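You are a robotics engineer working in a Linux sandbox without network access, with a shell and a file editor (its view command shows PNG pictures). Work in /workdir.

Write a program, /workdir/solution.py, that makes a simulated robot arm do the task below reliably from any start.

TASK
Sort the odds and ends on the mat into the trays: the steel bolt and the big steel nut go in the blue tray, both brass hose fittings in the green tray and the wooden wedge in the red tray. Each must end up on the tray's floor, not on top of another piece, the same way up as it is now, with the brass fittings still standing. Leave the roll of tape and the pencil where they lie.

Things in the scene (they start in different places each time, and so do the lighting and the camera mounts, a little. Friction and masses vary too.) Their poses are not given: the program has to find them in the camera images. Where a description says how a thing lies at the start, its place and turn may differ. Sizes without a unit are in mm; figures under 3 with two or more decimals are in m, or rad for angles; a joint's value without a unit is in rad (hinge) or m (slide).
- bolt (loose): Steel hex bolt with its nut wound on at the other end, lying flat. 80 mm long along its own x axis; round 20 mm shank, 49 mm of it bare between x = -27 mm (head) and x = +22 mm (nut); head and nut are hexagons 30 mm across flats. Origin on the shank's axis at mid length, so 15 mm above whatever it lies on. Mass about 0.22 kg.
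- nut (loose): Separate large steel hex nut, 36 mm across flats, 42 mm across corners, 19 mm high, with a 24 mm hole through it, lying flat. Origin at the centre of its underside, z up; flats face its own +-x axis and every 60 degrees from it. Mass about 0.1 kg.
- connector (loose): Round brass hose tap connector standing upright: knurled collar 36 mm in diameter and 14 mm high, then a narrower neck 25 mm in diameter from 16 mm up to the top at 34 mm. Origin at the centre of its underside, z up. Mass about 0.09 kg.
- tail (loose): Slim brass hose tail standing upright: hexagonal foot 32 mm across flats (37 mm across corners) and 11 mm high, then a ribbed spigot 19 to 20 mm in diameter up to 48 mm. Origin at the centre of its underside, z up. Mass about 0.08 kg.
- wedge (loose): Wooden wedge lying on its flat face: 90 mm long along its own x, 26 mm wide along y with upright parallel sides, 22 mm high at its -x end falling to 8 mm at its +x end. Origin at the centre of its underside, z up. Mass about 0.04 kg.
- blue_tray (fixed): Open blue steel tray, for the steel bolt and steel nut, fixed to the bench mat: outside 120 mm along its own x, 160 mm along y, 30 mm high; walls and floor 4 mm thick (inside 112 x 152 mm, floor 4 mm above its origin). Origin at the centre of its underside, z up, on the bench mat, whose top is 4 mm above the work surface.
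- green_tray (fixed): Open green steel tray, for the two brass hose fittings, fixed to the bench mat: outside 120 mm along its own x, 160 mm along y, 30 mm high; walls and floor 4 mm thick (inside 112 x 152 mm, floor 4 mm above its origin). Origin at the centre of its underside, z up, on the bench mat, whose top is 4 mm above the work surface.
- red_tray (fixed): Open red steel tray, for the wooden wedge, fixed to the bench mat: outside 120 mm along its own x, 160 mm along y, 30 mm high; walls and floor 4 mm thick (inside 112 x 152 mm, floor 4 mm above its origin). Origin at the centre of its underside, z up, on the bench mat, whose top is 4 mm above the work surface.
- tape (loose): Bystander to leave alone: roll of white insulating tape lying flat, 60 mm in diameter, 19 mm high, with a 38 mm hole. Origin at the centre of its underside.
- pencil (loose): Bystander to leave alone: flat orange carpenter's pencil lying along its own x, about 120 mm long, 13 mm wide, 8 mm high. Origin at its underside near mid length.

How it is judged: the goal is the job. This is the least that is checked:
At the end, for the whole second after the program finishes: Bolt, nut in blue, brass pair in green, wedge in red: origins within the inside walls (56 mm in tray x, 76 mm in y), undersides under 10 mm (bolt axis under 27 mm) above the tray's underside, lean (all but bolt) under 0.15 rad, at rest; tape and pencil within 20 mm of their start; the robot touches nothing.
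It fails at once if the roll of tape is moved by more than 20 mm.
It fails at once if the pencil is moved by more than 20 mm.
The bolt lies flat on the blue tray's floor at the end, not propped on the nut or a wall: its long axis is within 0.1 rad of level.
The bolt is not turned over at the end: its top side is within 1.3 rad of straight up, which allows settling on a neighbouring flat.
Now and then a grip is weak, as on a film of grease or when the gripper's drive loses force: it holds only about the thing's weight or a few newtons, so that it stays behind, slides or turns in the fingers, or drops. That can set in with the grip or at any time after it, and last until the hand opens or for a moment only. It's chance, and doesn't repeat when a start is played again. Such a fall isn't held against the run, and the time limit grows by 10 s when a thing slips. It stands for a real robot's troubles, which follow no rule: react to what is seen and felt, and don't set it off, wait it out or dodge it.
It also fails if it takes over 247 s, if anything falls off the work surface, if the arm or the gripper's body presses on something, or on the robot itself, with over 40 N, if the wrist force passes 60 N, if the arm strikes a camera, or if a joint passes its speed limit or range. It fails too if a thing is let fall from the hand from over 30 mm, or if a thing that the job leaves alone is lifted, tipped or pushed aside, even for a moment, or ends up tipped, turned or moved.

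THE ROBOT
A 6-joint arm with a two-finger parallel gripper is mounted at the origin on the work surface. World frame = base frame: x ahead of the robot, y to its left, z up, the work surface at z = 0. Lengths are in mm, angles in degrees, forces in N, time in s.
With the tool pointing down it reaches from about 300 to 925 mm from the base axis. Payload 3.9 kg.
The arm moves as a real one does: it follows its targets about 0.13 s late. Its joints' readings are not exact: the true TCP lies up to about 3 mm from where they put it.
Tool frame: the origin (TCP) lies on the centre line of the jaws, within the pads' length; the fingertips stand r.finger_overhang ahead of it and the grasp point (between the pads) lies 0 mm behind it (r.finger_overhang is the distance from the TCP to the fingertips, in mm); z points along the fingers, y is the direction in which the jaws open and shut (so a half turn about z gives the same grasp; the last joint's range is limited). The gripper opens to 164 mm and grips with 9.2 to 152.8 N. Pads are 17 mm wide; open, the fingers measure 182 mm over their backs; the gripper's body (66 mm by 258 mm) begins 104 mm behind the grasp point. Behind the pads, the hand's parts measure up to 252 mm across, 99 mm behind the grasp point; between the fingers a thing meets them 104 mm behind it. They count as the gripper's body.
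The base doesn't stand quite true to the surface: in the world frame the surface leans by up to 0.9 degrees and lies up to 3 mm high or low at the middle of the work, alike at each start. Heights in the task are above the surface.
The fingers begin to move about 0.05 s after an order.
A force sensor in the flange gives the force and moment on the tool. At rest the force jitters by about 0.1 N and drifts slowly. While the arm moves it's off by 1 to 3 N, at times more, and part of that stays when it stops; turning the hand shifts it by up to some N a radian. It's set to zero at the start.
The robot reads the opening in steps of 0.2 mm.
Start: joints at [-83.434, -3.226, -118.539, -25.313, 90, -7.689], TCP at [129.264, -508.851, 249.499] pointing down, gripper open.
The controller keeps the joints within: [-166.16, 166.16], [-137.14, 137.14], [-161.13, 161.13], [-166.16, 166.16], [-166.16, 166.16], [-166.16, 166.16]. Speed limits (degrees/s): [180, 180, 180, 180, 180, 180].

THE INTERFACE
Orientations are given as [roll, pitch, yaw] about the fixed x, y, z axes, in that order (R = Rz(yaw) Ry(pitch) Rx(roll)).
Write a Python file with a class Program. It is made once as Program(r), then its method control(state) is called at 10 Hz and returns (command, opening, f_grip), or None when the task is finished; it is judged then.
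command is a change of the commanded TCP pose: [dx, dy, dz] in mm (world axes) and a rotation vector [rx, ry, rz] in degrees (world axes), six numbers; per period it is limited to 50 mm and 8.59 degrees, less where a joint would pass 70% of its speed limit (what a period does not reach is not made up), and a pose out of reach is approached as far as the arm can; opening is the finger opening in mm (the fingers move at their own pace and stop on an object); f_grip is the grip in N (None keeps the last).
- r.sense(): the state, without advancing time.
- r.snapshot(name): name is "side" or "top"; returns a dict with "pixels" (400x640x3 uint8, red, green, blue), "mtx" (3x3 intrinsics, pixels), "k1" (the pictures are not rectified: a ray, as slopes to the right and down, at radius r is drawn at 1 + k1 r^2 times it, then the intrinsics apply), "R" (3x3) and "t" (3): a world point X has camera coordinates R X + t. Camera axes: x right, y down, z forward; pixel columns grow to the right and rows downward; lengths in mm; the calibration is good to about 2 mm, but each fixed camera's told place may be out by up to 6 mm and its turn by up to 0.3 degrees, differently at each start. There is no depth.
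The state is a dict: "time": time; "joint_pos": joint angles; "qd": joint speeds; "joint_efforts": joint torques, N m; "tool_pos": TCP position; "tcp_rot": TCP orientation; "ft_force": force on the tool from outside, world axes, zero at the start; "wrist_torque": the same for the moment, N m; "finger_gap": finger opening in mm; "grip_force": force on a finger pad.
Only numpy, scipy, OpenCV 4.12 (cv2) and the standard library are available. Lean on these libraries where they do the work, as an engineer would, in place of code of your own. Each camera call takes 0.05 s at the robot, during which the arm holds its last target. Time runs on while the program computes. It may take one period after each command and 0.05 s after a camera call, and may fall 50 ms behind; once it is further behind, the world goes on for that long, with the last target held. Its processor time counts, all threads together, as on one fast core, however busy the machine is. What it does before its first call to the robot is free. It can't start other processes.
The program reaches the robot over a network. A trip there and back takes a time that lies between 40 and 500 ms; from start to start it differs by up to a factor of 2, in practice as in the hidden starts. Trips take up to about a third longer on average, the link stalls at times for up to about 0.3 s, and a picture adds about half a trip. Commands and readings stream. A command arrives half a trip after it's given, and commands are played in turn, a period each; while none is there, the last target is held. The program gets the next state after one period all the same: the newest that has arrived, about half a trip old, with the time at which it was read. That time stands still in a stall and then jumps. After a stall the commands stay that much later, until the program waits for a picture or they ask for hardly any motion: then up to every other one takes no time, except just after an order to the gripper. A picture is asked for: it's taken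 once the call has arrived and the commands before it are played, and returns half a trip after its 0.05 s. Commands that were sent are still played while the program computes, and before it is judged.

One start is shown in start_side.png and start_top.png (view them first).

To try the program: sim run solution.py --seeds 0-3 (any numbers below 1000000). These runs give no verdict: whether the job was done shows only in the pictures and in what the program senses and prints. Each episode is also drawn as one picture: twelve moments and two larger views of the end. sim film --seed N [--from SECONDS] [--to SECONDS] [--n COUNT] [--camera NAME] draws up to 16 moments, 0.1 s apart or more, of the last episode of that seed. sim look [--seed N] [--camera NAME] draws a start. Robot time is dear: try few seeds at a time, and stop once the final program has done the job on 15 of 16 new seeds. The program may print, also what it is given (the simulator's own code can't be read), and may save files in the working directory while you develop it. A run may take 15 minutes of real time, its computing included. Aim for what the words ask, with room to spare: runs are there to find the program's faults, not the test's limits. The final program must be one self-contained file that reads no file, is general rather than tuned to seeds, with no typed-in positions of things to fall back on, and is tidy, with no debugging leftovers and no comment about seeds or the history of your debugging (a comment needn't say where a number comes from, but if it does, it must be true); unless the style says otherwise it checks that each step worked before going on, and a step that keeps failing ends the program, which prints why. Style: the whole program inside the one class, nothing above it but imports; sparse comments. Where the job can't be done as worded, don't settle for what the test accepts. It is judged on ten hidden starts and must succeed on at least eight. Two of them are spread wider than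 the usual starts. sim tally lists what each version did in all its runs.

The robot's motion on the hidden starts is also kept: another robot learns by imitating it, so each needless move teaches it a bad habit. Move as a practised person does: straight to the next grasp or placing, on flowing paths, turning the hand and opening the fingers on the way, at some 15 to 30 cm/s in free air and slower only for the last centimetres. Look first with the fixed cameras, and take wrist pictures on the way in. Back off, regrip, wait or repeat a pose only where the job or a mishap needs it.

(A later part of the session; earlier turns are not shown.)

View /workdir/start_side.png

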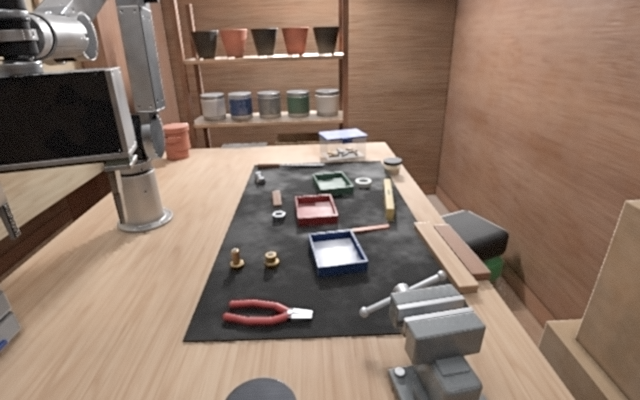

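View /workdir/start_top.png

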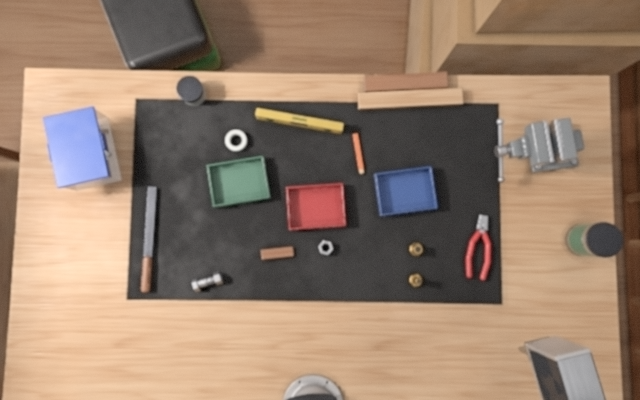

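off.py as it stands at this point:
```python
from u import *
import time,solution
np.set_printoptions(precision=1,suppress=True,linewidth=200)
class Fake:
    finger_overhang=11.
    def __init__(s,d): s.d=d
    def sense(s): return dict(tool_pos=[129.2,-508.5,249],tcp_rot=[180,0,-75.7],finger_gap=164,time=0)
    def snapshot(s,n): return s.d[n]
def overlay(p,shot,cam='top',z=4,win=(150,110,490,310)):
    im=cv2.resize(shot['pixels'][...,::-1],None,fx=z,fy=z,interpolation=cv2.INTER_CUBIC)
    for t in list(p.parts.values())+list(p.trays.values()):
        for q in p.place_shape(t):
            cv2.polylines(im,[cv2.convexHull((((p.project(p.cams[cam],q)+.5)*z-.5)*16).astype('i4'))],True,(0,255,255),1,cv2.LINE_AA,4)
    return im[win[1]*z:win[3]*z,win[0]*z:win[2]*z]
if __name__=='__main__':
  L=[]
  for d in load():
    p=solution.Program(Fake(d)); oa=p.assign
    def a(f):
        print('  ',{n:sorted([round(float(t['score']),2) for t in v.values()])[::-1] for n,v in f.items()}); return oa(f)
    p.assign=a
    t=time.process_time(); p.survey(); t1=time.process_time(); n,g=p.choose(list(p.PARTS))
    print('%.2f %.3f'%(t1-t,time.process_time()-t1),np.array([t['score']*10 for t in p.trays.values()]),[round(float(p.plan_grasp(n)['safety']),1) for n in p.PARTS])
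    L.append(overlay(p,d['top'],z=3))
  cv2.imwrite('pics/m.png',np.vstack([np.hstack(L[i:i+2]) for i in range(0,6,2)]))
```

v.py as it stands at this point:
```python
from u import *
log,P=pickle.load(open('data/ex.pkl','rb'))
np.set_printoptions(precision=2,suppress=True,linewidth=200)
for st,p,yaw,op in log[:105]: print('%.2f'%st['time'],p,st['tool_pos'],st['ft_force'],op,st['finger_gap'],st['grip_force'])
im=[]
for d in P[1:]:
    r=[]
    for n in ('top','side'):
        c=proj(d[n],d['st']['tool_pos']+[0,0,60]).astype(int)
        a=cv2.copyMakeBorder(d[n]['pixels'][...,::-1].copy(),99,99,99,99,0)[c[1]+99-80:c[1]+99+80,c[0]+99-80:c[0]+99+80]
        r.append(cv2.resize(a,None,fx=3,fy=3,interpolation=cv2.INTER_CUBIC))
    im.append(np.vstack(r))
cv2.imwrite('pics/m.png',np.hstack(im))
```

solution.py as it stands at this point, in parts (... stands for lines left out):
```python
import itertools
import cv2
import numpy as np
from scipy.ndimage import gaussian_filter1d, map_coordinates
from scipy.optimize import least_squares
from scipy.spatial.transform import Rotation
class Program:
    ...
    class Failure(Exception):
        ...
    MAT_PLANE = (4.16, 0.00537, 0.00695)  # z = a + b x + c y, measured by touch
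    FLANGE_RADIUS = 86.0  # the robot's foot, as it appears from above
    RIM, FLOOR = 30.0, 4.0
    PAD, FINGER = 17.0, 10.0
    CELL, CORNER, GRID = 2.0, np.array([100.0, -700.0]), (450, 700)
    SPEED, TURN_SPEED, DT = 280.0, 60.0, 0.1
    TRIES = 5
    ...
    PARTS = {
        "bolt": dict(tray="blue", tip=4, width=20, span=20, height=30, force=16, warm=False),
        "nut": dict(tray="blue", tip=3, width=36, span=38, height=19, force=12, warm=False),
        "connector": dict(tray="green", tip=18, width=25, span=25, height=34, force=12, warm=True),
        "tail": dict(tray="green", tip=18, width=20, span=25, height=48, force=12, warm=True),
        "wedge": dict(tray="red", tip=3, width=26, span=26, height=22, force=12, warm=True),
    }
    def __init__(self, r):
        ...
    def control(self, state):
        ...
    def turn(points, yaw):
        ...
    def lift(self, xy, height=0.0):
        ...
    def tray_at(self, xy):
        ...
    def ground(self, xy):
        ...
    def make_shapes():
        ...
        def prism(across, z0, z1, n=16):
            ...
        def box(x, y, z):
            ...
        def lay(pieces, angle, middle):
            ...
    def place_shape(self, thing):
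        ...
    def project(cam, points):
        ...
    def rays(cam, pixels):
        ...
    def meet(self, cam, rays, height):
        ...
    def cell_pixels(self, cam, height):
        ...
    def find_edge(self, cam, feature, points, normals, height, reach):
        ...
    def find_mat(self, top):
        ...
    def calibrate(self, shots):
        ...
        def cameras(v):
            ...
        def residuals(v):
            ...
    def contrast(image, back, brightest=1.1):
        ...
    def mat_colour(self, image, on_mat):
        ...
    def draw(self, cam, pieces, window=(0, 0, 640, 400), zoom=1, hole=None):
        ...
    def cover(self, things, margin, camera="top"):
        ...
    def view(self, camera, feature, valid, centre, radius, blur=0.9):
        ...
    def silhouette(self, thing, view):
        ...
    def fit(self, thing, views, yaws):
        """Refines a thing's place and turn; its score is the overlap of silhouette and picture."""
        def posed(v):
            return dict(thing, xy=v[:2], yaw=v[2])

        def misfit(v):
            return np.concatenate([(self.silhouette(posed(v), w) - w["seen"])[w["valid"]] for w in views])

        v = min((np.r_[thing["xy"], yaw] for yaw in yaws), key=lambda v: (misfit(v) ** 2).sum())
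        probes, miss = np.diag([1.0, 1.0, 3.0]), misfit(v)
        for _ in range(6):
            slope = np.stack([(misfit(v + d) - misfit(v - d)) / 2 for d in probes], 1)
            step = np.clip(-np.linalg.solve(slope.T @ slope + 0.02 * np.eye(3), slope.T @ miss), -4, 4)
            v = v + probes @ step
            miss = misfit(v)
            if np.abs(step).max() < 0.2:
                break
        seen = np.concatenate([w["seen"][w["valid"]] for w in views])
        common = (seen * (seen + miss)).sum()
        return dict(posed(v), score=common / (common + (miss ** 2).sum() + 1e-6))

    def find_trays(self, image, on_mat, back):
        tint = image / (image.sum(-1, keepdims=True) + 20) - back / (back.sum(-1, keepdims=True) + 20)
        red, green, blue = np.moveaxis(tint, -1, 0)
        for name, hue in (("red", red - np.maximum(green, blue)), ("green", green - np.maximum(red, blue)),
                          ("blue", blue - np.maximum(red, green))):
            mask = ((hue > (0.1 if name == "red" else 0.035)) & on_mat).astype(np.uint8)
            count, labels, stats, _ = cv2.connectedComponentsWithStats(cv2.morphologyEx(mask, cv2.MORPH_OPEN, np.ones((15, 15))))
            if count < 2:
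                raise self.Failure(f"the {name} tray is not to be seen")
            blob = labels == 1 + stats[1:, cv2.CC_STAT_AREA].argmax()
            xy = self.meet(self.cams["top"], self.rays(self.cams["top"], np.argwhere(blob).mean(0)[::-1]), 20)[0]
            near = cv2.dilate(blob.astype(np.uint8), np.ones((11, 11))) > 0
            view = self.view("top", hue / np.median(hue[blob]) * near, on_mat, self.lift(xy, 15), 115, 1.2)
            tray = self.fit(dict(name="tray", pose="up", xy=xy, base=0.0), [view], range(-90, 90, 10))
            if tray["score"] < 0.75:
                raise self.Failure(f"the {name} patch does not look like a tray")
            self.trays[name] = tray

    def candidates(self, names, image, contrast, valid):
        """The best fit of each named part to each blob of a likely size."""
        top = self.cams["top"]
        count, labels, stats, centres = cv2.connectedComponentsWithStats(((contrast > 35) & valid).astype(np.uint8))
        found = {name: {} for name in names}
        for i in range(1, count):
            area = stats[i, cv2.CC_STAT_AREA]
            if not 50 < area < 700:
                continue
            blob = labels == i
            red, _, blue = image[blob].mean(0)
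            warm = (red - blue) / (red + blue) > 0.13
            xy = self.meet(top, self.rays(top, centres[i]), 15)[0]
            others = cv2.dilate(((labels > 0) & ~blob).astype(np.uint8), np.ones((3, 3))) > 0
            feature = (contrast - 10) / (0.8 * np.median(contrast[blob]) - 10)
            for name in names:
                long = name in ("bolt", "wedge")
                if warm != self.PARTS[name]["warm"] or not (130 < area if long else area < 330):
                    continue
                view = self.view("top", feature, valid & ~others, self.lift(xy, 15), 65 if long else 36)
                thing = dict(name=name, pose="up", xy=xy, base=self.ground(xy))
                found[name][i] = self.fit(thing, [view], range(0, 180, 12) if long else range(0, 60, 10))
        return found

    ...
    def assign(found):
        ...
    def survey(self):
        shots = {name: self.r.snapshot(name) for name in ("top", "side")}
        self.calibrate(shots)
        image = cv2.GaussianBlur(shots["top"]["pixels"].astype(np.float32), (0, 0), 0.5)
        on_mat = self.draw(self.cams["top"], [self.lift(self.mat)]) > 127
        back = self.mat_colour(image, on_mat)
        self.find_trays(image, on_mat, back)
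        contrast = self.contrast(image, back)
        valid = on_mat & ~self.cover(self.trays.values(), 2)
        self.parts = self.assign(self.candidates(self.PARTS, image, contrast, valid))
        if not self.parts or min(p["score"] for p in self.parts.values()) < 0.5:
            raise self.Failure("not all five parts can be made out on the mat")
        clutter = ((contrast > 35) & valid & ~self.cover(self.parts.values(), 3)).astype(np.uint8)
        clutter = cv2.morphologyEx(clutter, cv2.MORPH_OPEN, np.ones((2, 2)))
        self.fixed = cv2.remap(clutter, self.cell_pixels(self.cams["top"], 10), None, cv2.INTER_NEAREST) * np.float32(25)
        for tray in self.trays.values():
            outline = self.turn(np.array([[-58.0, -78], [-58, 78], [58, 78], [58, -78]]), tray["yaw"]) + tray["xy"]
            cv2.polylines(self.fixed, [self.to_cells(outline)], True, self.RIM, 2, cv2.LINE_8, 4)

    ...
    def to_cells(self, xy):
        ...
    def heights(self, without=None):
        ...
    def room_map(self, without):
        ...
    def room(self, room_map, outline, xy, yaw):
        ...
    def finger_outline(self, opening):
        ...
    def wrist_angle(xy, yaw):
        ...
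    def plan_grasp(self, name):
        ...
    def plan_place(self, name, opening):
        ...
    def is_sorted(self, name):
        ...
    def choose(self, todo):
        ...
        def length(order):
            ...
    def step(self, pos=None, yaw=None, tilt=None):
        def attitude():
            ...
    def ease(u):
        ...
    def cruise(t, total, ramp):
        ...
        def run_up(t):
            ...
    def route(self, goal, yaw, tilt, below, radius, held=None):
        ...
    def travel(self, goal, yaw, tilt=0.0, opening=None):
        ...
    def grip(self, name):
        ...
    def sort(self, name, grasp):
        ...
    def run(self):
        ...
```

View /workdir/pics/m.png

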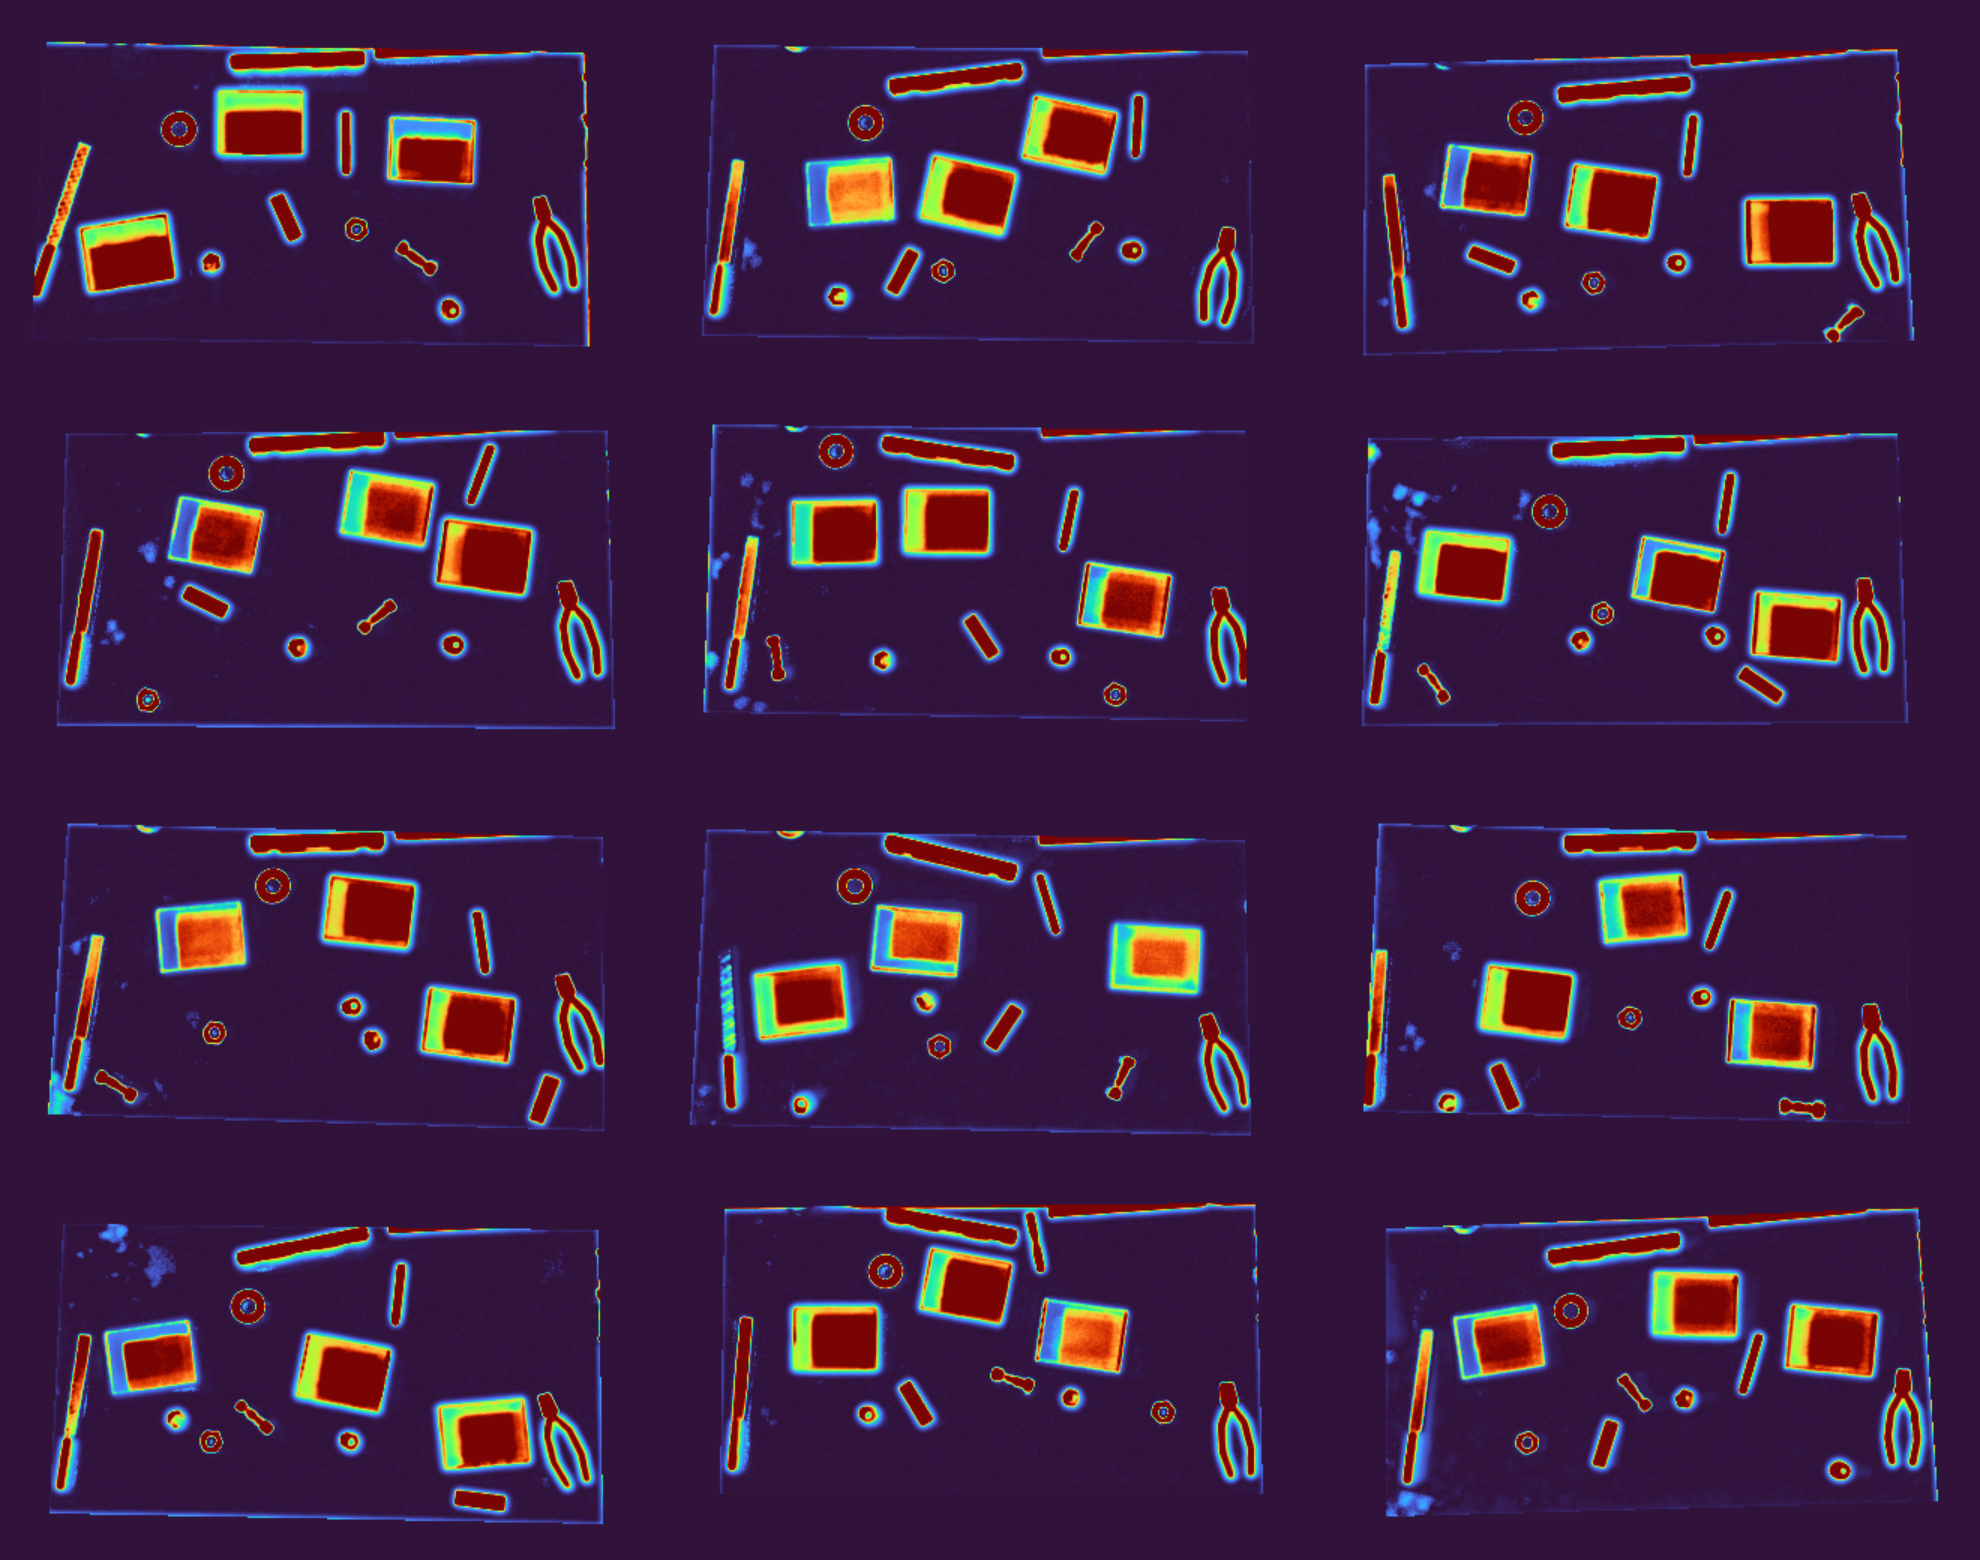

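```bash
cd /workdir; python3 - <<'E'
s=open('solution.py').read()
a=s.index("    def find_trays"); b=s.index("    def candidates")
s=s[:a]+'''    def find_trays(self, image, on_mat, contrast):
        top = self.cams["top"]
        tint = image / (image.sum(-1, keepdims=True) + 20)
        red, green, blue = np.moveaxis(tint - np.median(tint[on_mat], 0), -1, 0)
        hues = dict(red=(red - np.maximum(green, blue)) / 3, blue=(blue - np.maximum(red, green)) / 1.5,
                    green=np.minimum(green - red, 2 * (green - blue)))
        for name, hue in hues.items():
            mask = cv2.morphologyEx(((hue > 0.03) & on_mat).astype(np.uint8), cv2.MORPH_OPEN, np.ones((15, 15)))
            count, labels, stats, centres = cv2.connectedComponentsWithStats(mask)
            if count < 2:
                raise self.Failure(f"the {name} tray is not to be seen")
            largest = 1 + stats[1:, cv2.CC_STAT_AREA].argmax()
            blob = labels == largest
            xy = self.meet(top, self.rays(top, centres[largest]), 20)[0]
            near = cv2.dilate(blob.astype(np.uint8), np.ones((9, 9))) > 0
            feature = np.clip(hue / np.median(hue[blob]) + (contrast - 10).clip(0) / 80, 0, 1) * near
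            view = self.view("top", feature, on_mat, self.lift(xy, 15), 115, 1.2)
            tray = self.fit(dict(name="tray", pose="up", xy=xy, base=0.0), [view], range(-90, 90, 10))
            if tray["score"] < 0.75:
                raise self.Failure(f"the {name} patch does not look like a tray")
            self.trays[name] = tray

'''+s[b:]
s=s.replace('''        self.find_trays(image, on_mat, back)
        contrast = self.contrast(image, back)
''','''        contrast = self.contrast(image, back)
        self.find_trays(image, on_mat, contrast)
''')
open('solution.py','w').write(s)
E
rm pics/m.png; python3 off.py
```

View /workdir/pics/m.png

```text
   {'bolt': [0.86, 0.27, 0.25], 'nut': [0.85, 0.22], 'connector': [0.98, 0.96, 0.4], 'tail': [0.97, 0.95, 0.39], 'wedge': [0.99, 0.71, 0.63, 0.4, 0.39]}
0.39 0.006 [9.  9.4 9.5] [12.0, 12.0, 12.0, 12.0, 12.0]
   {'bolt': [0.79, 0.27, 0.26], 'nut': [0.83, 0.2], 'connector': [0.97, 0.96, 0.39], 'tail': [0.96, 0.95, 0.39], 'wedge': [0.99, 0.67, 0.64, 0.41, 0.38]}
0.30 0.004 [9.2 9.3 9.9] [12.0, 12.0, 12.0, 12.0, 12.0]
   {'bolt': [0.85, 0.28, 0.24], 'nut': [0.84, 0.23, 0.18], 'connector': [0.97, 0.96, 0.39], 'tail': [0.96, 0.93, 0.38], 'wedge': [0.99, 0.73, 0.64, 0.41]}
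0.30 0.005 [9.2 9.3 9.7] [12.0, 12.0, 12.0, 12.0, 12.0]
   {'bolt': [0.81, 0.29, 0.27], 'nut': [0.85, 0.18], 'connector': [0.98, 0.95, 0.4], 'tail': [0.95, 0.91, 0.41], 'wedge': [0.98, 0.71, 0.66, 0.41, 0.41]}
0.33 0.005 [9.1 9.5 9.6] [12.0, 12.0, 12.0, 12.0, 12.0]
   {'bolt': [0.79, 0.28, 0.23], 'nut': [0.87, 0.23, 0.16], 'connector': [0.96, 0.96, 0.39, 0.39], 'tail': [0.96, 0.94, 0.37, 0.37], 'wedge': [0.99, 0.7, 0.65, 0.41]}
0.31 0.005 [9.3 9.6 9.5] [12.0, 12.0, 12.0, 12.0, 12.0]
   {'bolt': [0.74, 0.27, 0.24], 'nut': [0.85, 0.82, 0.23], 'connector': [0.98, 0.95, 0.39], 'tail': [0.96, 0.91, 0.39], 'wedge': [0.99, 0.72, 0.65, 0.6, 0.53]}
0.32 0.005 [9.2 9.1 9.2] [12.0, 12.0, 12.0, 12.0, 12.0]
   {'bolt': [0.76, 0.28, 0.24], 'nut': [0.87, 0.21], 'connector': [0.97, 0.94, 0.37], 'tail': [0.95, 0.9, 0.36], 'wedge': [0.99, 0.68, 0.66, 0.42, 0.41]}
0.29 0.005 [9.2 9.3 9.7] [12.0, 12.0, 12.0, 12.0, 12.0]
   {'bolt': [0.8, 0.29, 0.24], 'nut': [0.84, 0.83, 0.19], 'connector': [0.96, 0.9, 0.38, 0.37], 'tail': [0.96, 0.92, 0.37, 0.36], 'wedge': [0.99, 0.76, 0.67, 0.64]}
0.30 0.004 [9.3 9.5 9.4] [12.0, 12.0, 12.0, 12.0, 12.0]
   {'bolt': [0.9, 0.28, 0.27], 'nut': [0.8, 0.28, 0.23], 'connector': [0.96, 0.95, 0.37], 'tail': [0.95, 0.93, 0.36], 'wedge': [0.98, 0.78, 0.71, 0.67]}
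0.29 0.005 [9.1 9.5 9.3] [12.0, 12.0, 12.0, 12.0, 12.0]
   {'bolt': [0.77, 0.27, 0.24], 'nut': [0.87, 0.2], 'connector': [0.96, 0.94, 0.4], 'tail': [0.96, 0.91, 0.39], 'wedge': [0.99, 0.72, 0.67, 0.41]}
0.28 0.005 [9.3 9.2 9.4] [12.0, 12.0, 12.0, 12.0, 12.0]
   {'bolt': [0.84, 0.28, 0.25], 'nut': [0.86, 0.15], 'connector': [0.97, 0.96, 0.36, 0.24], 'tail': [0.97, 0.95, 0.36, 0.24], 'wedge': [0.99, 0.7, 0.64]}
0.32 0.005 [9.3 9.4 9.6] [12.0, 12.0, 12.0, 12.0, 12.0]
   {'bolt': [0.79, 0.27, 0.22], 'nut': [0.88, 0.19], 'connector': [0.97, 0.97, 0.37], 'tail': [0.96, 0.94, 0.36], 'wedge': [0.99, 0.69, 0.65, 0.42, 0.41]}
0.29 0.005 [9.4 9.4 9.6] [12.0, 12.0, 12.0, 12.0, 12.0]
```

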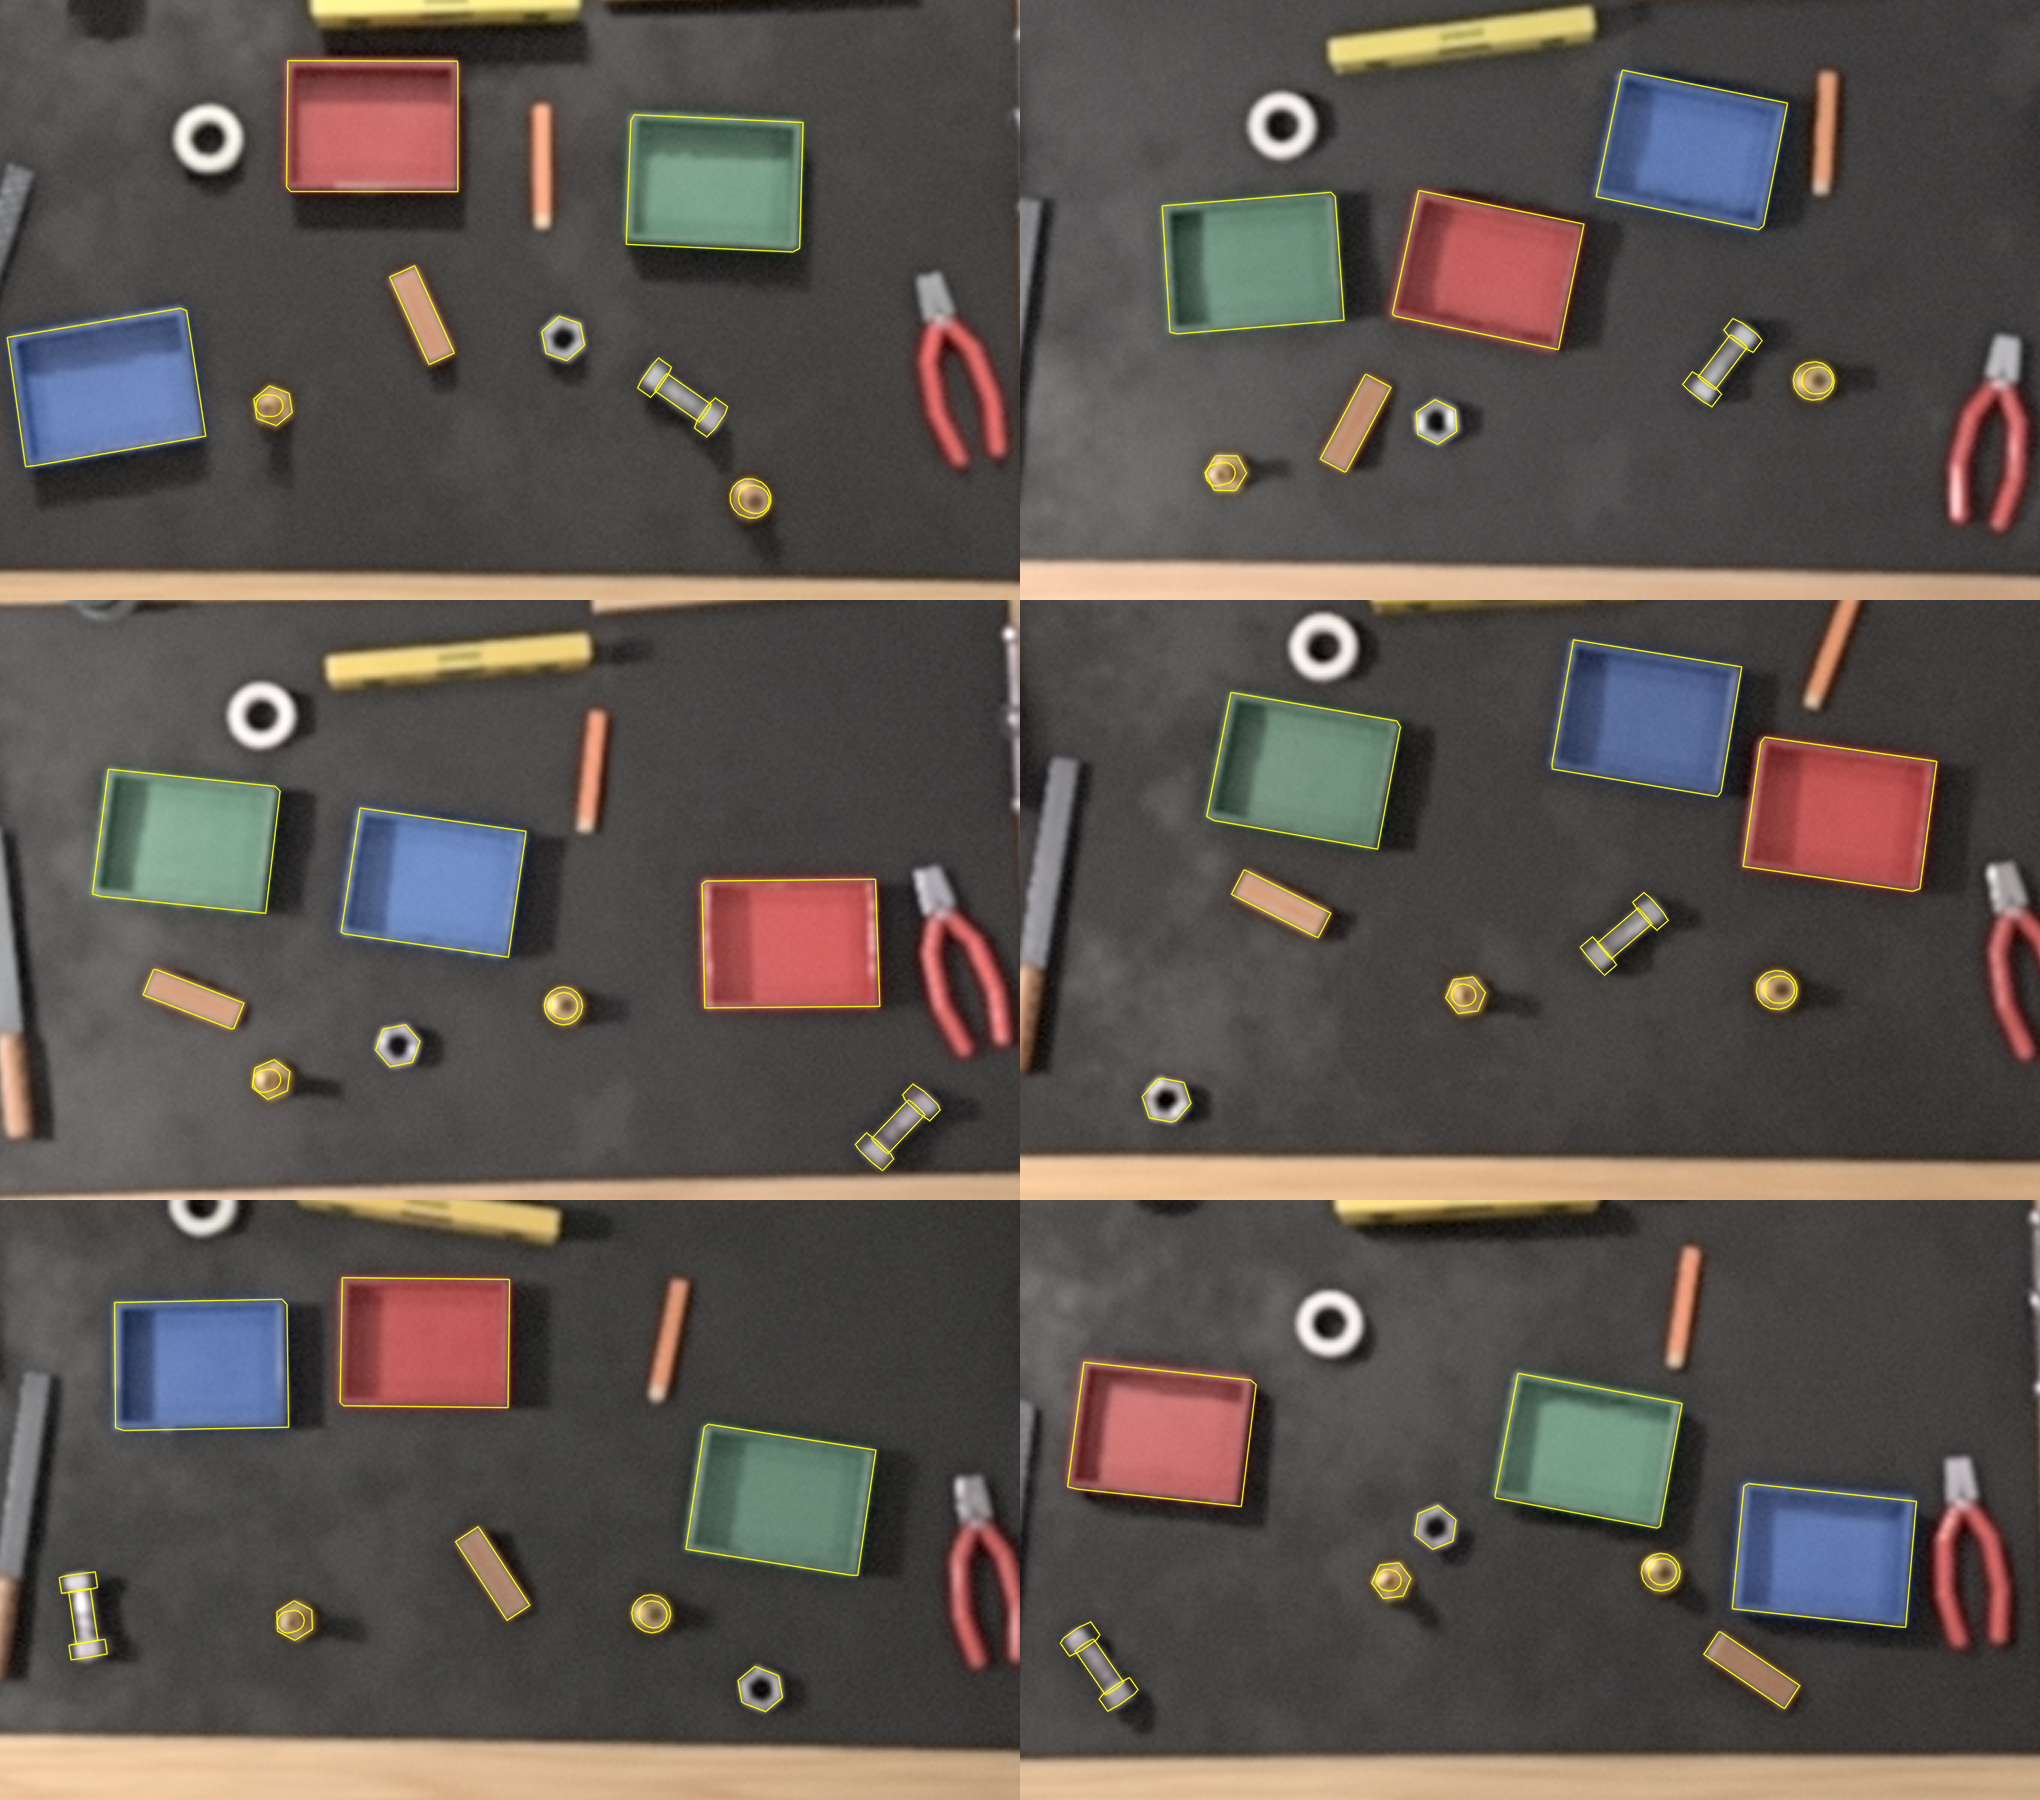

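```bash
cd /workdir; cat > v.py <<'E'
from off import *
L=[]
for i,d in enumerate(load()):
    p=solution.Program(Fake(d)); oa=p.assign
    def a(f):
        if i in(5,7): print([(t['xy'],round(t['yaw']),round(float(t['score']),2)) for t in f['nut'].values()]); 
        return oa(f)
    p.assign=a; p.survey()
    r=[]
    for n in ('nut','bolt'):
        c=p.project(p.cams['top'],p.lift(p.parts[n]['xy'],10)).astype(int); w=(c[0]-16,c[1]-16,c[0]+16,c[1]+16)
        r+=[overlay(p,d['top'],z=5,win=w),cv2.resize(d['top']['pixels'][w[1]:w[3],w[0]:w[2],::-1],None,fx=5,fy=5,interpolation=cv2.INTER_CUBIC)]
    L.append(np.vstack(r))
cv2.imwrite('pics/m.png',np.hstack(L))
E
python3 v.py
```

View /workdir/pics/m.png

```text
[(array([825.2, 524.3]), 27, 0.82), (array([506.6,  59.9]), 22, 0.85), (array([369.8, 384. ]), -3, 0.23)]
[(array([861.9, 359.6]), 36, 0.83), (array([448.4,  64.4]), 33, 0.84), (array([ 395.4, -279.8]), 11, 0.19)]
```

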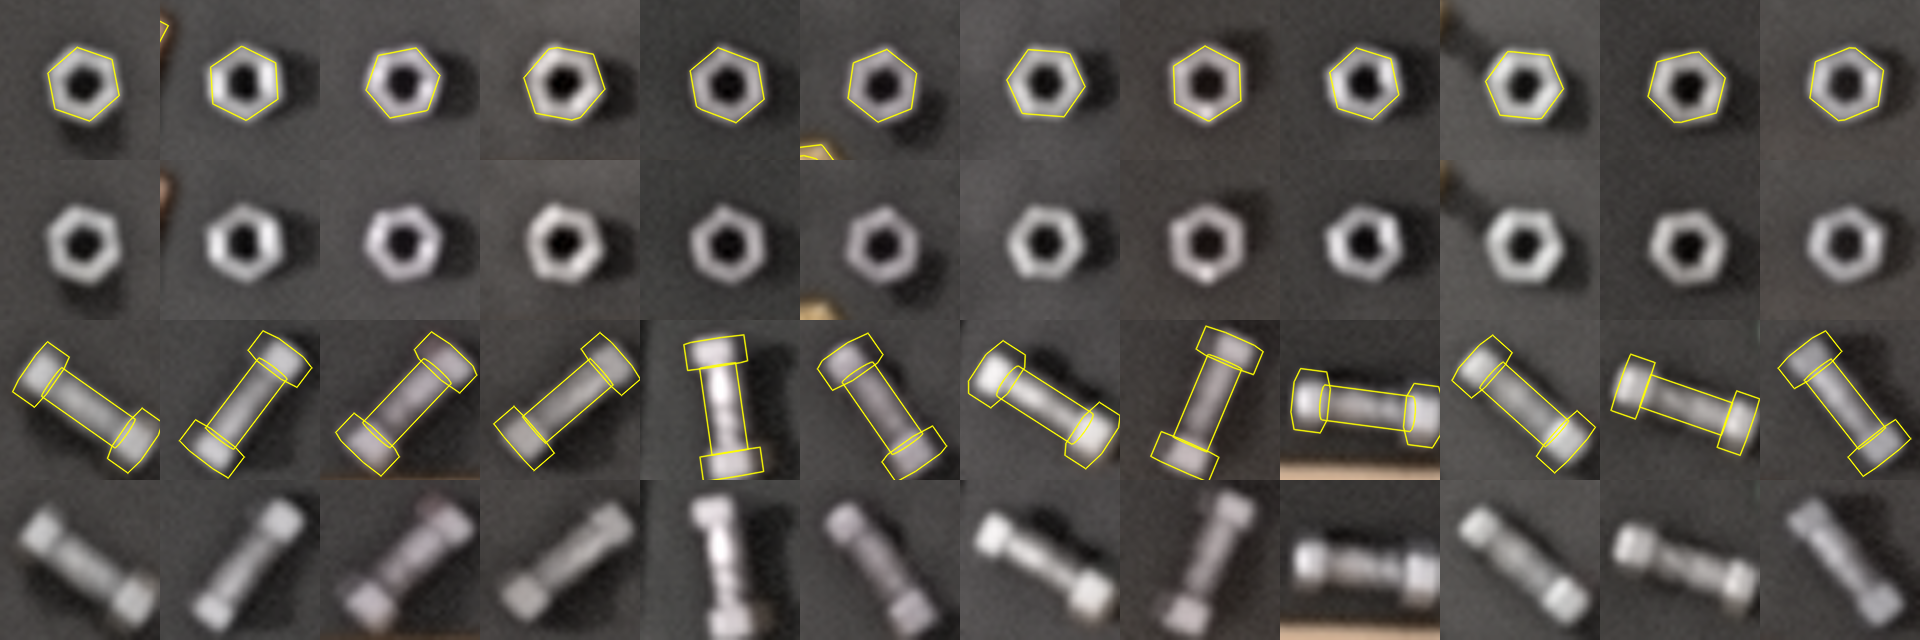

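```bash
cd /workdir; python3 - <<'E'
s=open('solution.py').read()
s=s.replace('''        return dict(posed(v), score=common / (common + (miss ** 2).sum() + 1e-6))''','''        outline = self.silhouette(posed(v), views[0])
        visible = outline[views[0]["valid"]].sum() / (outline.sum() + 1e-6)
        return dict(posed(v), score=min(1, visible + 0.2) * common / (common + (miss ** 2).sum() + 1e-6))''')
open('solution.py','w').write(s)
E
cat > wrap.txt <<'E'


import pickle, uuid, copy, time
Base = Program
class Rec:
    def __init__(s, r, p): s.r, s.p, s.finger_overhang = r, p, r.finger_overhang
    def sense(s): return s.r.sense()
    def snapshot(s, n):
        d = s.r.snapshot(n); s.p.shots.append((n, d, copy.deepcopy(s.p.parts), s.r.sense()))
        pickle.dump(s.p.shots[-1], s.p.f); s.p.f.flush(); return d
class Program(Base):
    def __init__(s, r):
        s.shots = []; s.id = uuid.uuid4().hex[:5]; print('id', s.id); s.f = open('/workdir/data/r_%s.pkl' % s.id, 'wb')
        np.set_printoptions(precision=1, suppress=True, legacy='1.25')
        Base.__init__(s, Rec(r, s))
    def control(s, st):
        t = time.process_time(); c = Base.control(s, st); t = time.process_time() - t
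        pickle.dump(('log', dict(st), s.pos.copy(), s.yaw, s.tilt, s.opening, t), s.f); s.f.flush()
        return c
E
cat > dev.sh <<'E'
cat solution.py wrap.txt $2 > dev.py; sim run dev.py --seeds $1
E
sh dev.sh 0-3
```

```text
seed 0: ran (34.73 s, 0.33 s of it while the program computed)
  peaks (forces smoothed over 0.04 s; joint_speed as a share of its limit): {'wrist_N': 9.03, 'joint_speed': 0.39}
  printed:
    id 0e70f
    connector gap 24.520999999999997 {'xy': array([ 467.2, -293.2]), 'yaw': -75.7422696797443, 'opening': 49, 'safety': 12.0, 'cost': -16.200000286102295}
    tail gap 18.662 {'xy': array([373.2, 264.4]), 'yaw': -75.7422696797443, 'opening': 49, 'safety': 12.0, 'cost': -16.200000286102295}
    wedge gap 25.823 {'xy': array([421.8, 142.2]), 'yaw': -26.950480949666883, 'opening': 50, 'safety': 12.0, 'cost': -15.224164511500746}
    nut gap 36.022 {'xy': array([423.6,  65.3]), 'yaw': -55.408357056232596, 'opening': 62, 'safety': 12.0, 'cost': -15.86915780823361}
    bolt gap 19.529999999999998 {'xy': array([ 482.9, -205.1]), 'yaw': -36.8736795249406, 'opening': 44, 'safety': 12.0, 'cost': -15.379306735476455}
    Stopped: lost
seed 1: ran (10.58 s, 0.35 s of it while the program computed)
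  peaks (forces smoothed over 0.04 s; joint_speed as a share of its limit): {'wrist_N': 6.25, 'joint_speed': 0.44}
  printed:
    id b1c95
    connector gap 24.738 {'xy': array([ 361.9, -264. ]), 'yaw': -75.74553558809595, 'opening': 49, 'safety': 12.0, 'cost': -16.200000286102295}
    Stopped: lost
seed 2: ran (38.85 s, 0.34 s of it while the program computed)
  peaks (forces smoothed over 0.04 s; joint_speed as a share of its limit): {'wrist_N': 6.95, 'joint_speed': 0.38}
  printed:
    id bb1dc
    connector gap 24.520999999999997 {'xy': array([ 446.7, -227.2]), 'yaw': -75.74445587707856, 'opening': 49, 'safety': 12.0, 'cost': -16.200000286102295}
    nut gap 36.022 {'xy': array([341.9, 344.8]), 'yaw': -40.24622698415956, 'opening': 62, 'safety': 12.0, 'cost': -15.490035708243916}
    bolt gap 19.529999999999998 {'xy': array([498.2, -84. ]), 'yaw': -49.265926369621155, 'opening': 44, 'safety': 12.0, 'cost': -15.630394273811527}
    tail gap 18.662 {'xy': array([440.6,  65. ]), 'yaw': -11.765926369621162, 'opening': 49, 'safety': 12.0, 'cost': -16.200000286102295}
    wedge gap 25.823 {'xy': array([526.8, 240.7]), 'yaw': -116.44930589065802, 'opening': 50, 'safety': 12.0, 'cost': -15.156332695681558}
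seed 3: ran (36.73 s, 0.35 s of it while the program computed)
  peaks (forces smoothed over 0.04 s; joint_speed as a share of its limit): {'wrist_N': 6.74, 'joint_speed': 0.31}
  printed:
    id d9099
    nut gap 36.022 {'xy': array([ 343.5, -265. ]), 'yaw': -49.68623333720594, 'opening': 62, 'safety': 12.0, 'cost': -15.678850105164893}
    bolt gap 19.529999999999998 {'xy': array([404.3, 382.4]), 'yaw': 10.028838335777627, 'opening': 44, 'safety': 12.0, 'cost': -14.705698852642623}
    tail gap 18.662 {'xy': array([401.6, 182.1]), 'yaw': 2.528838335777621, 'opening': 49, 'safety': 12.0, 'cost': -16.200000286102295}
    connector gap 24.738 {'xy': array([ 413.3, -160.7]), 'yaw': 40.028838335777614, 'opening': 49, 'safety': 12.0, 'cost': -16.200000286102295}
    wedge gap 25.823 {'xy': array([449.6,  -7.8]), 'yaw': 34.14206423487642, 'opening': 50, 'safety': 12.0, 'cost': -16.08226480408427}
seed 0 drawn, picture: /workdir/pics/film_19_0.png
seed 1 drawn, picture: /workdir/pics/film_19_1.png
seed 2 drawn, picture: /workdir/pics/film_19_2.png
seed 3 drawn, picture: /workdir/pics/film_19_3.png
4 run
```

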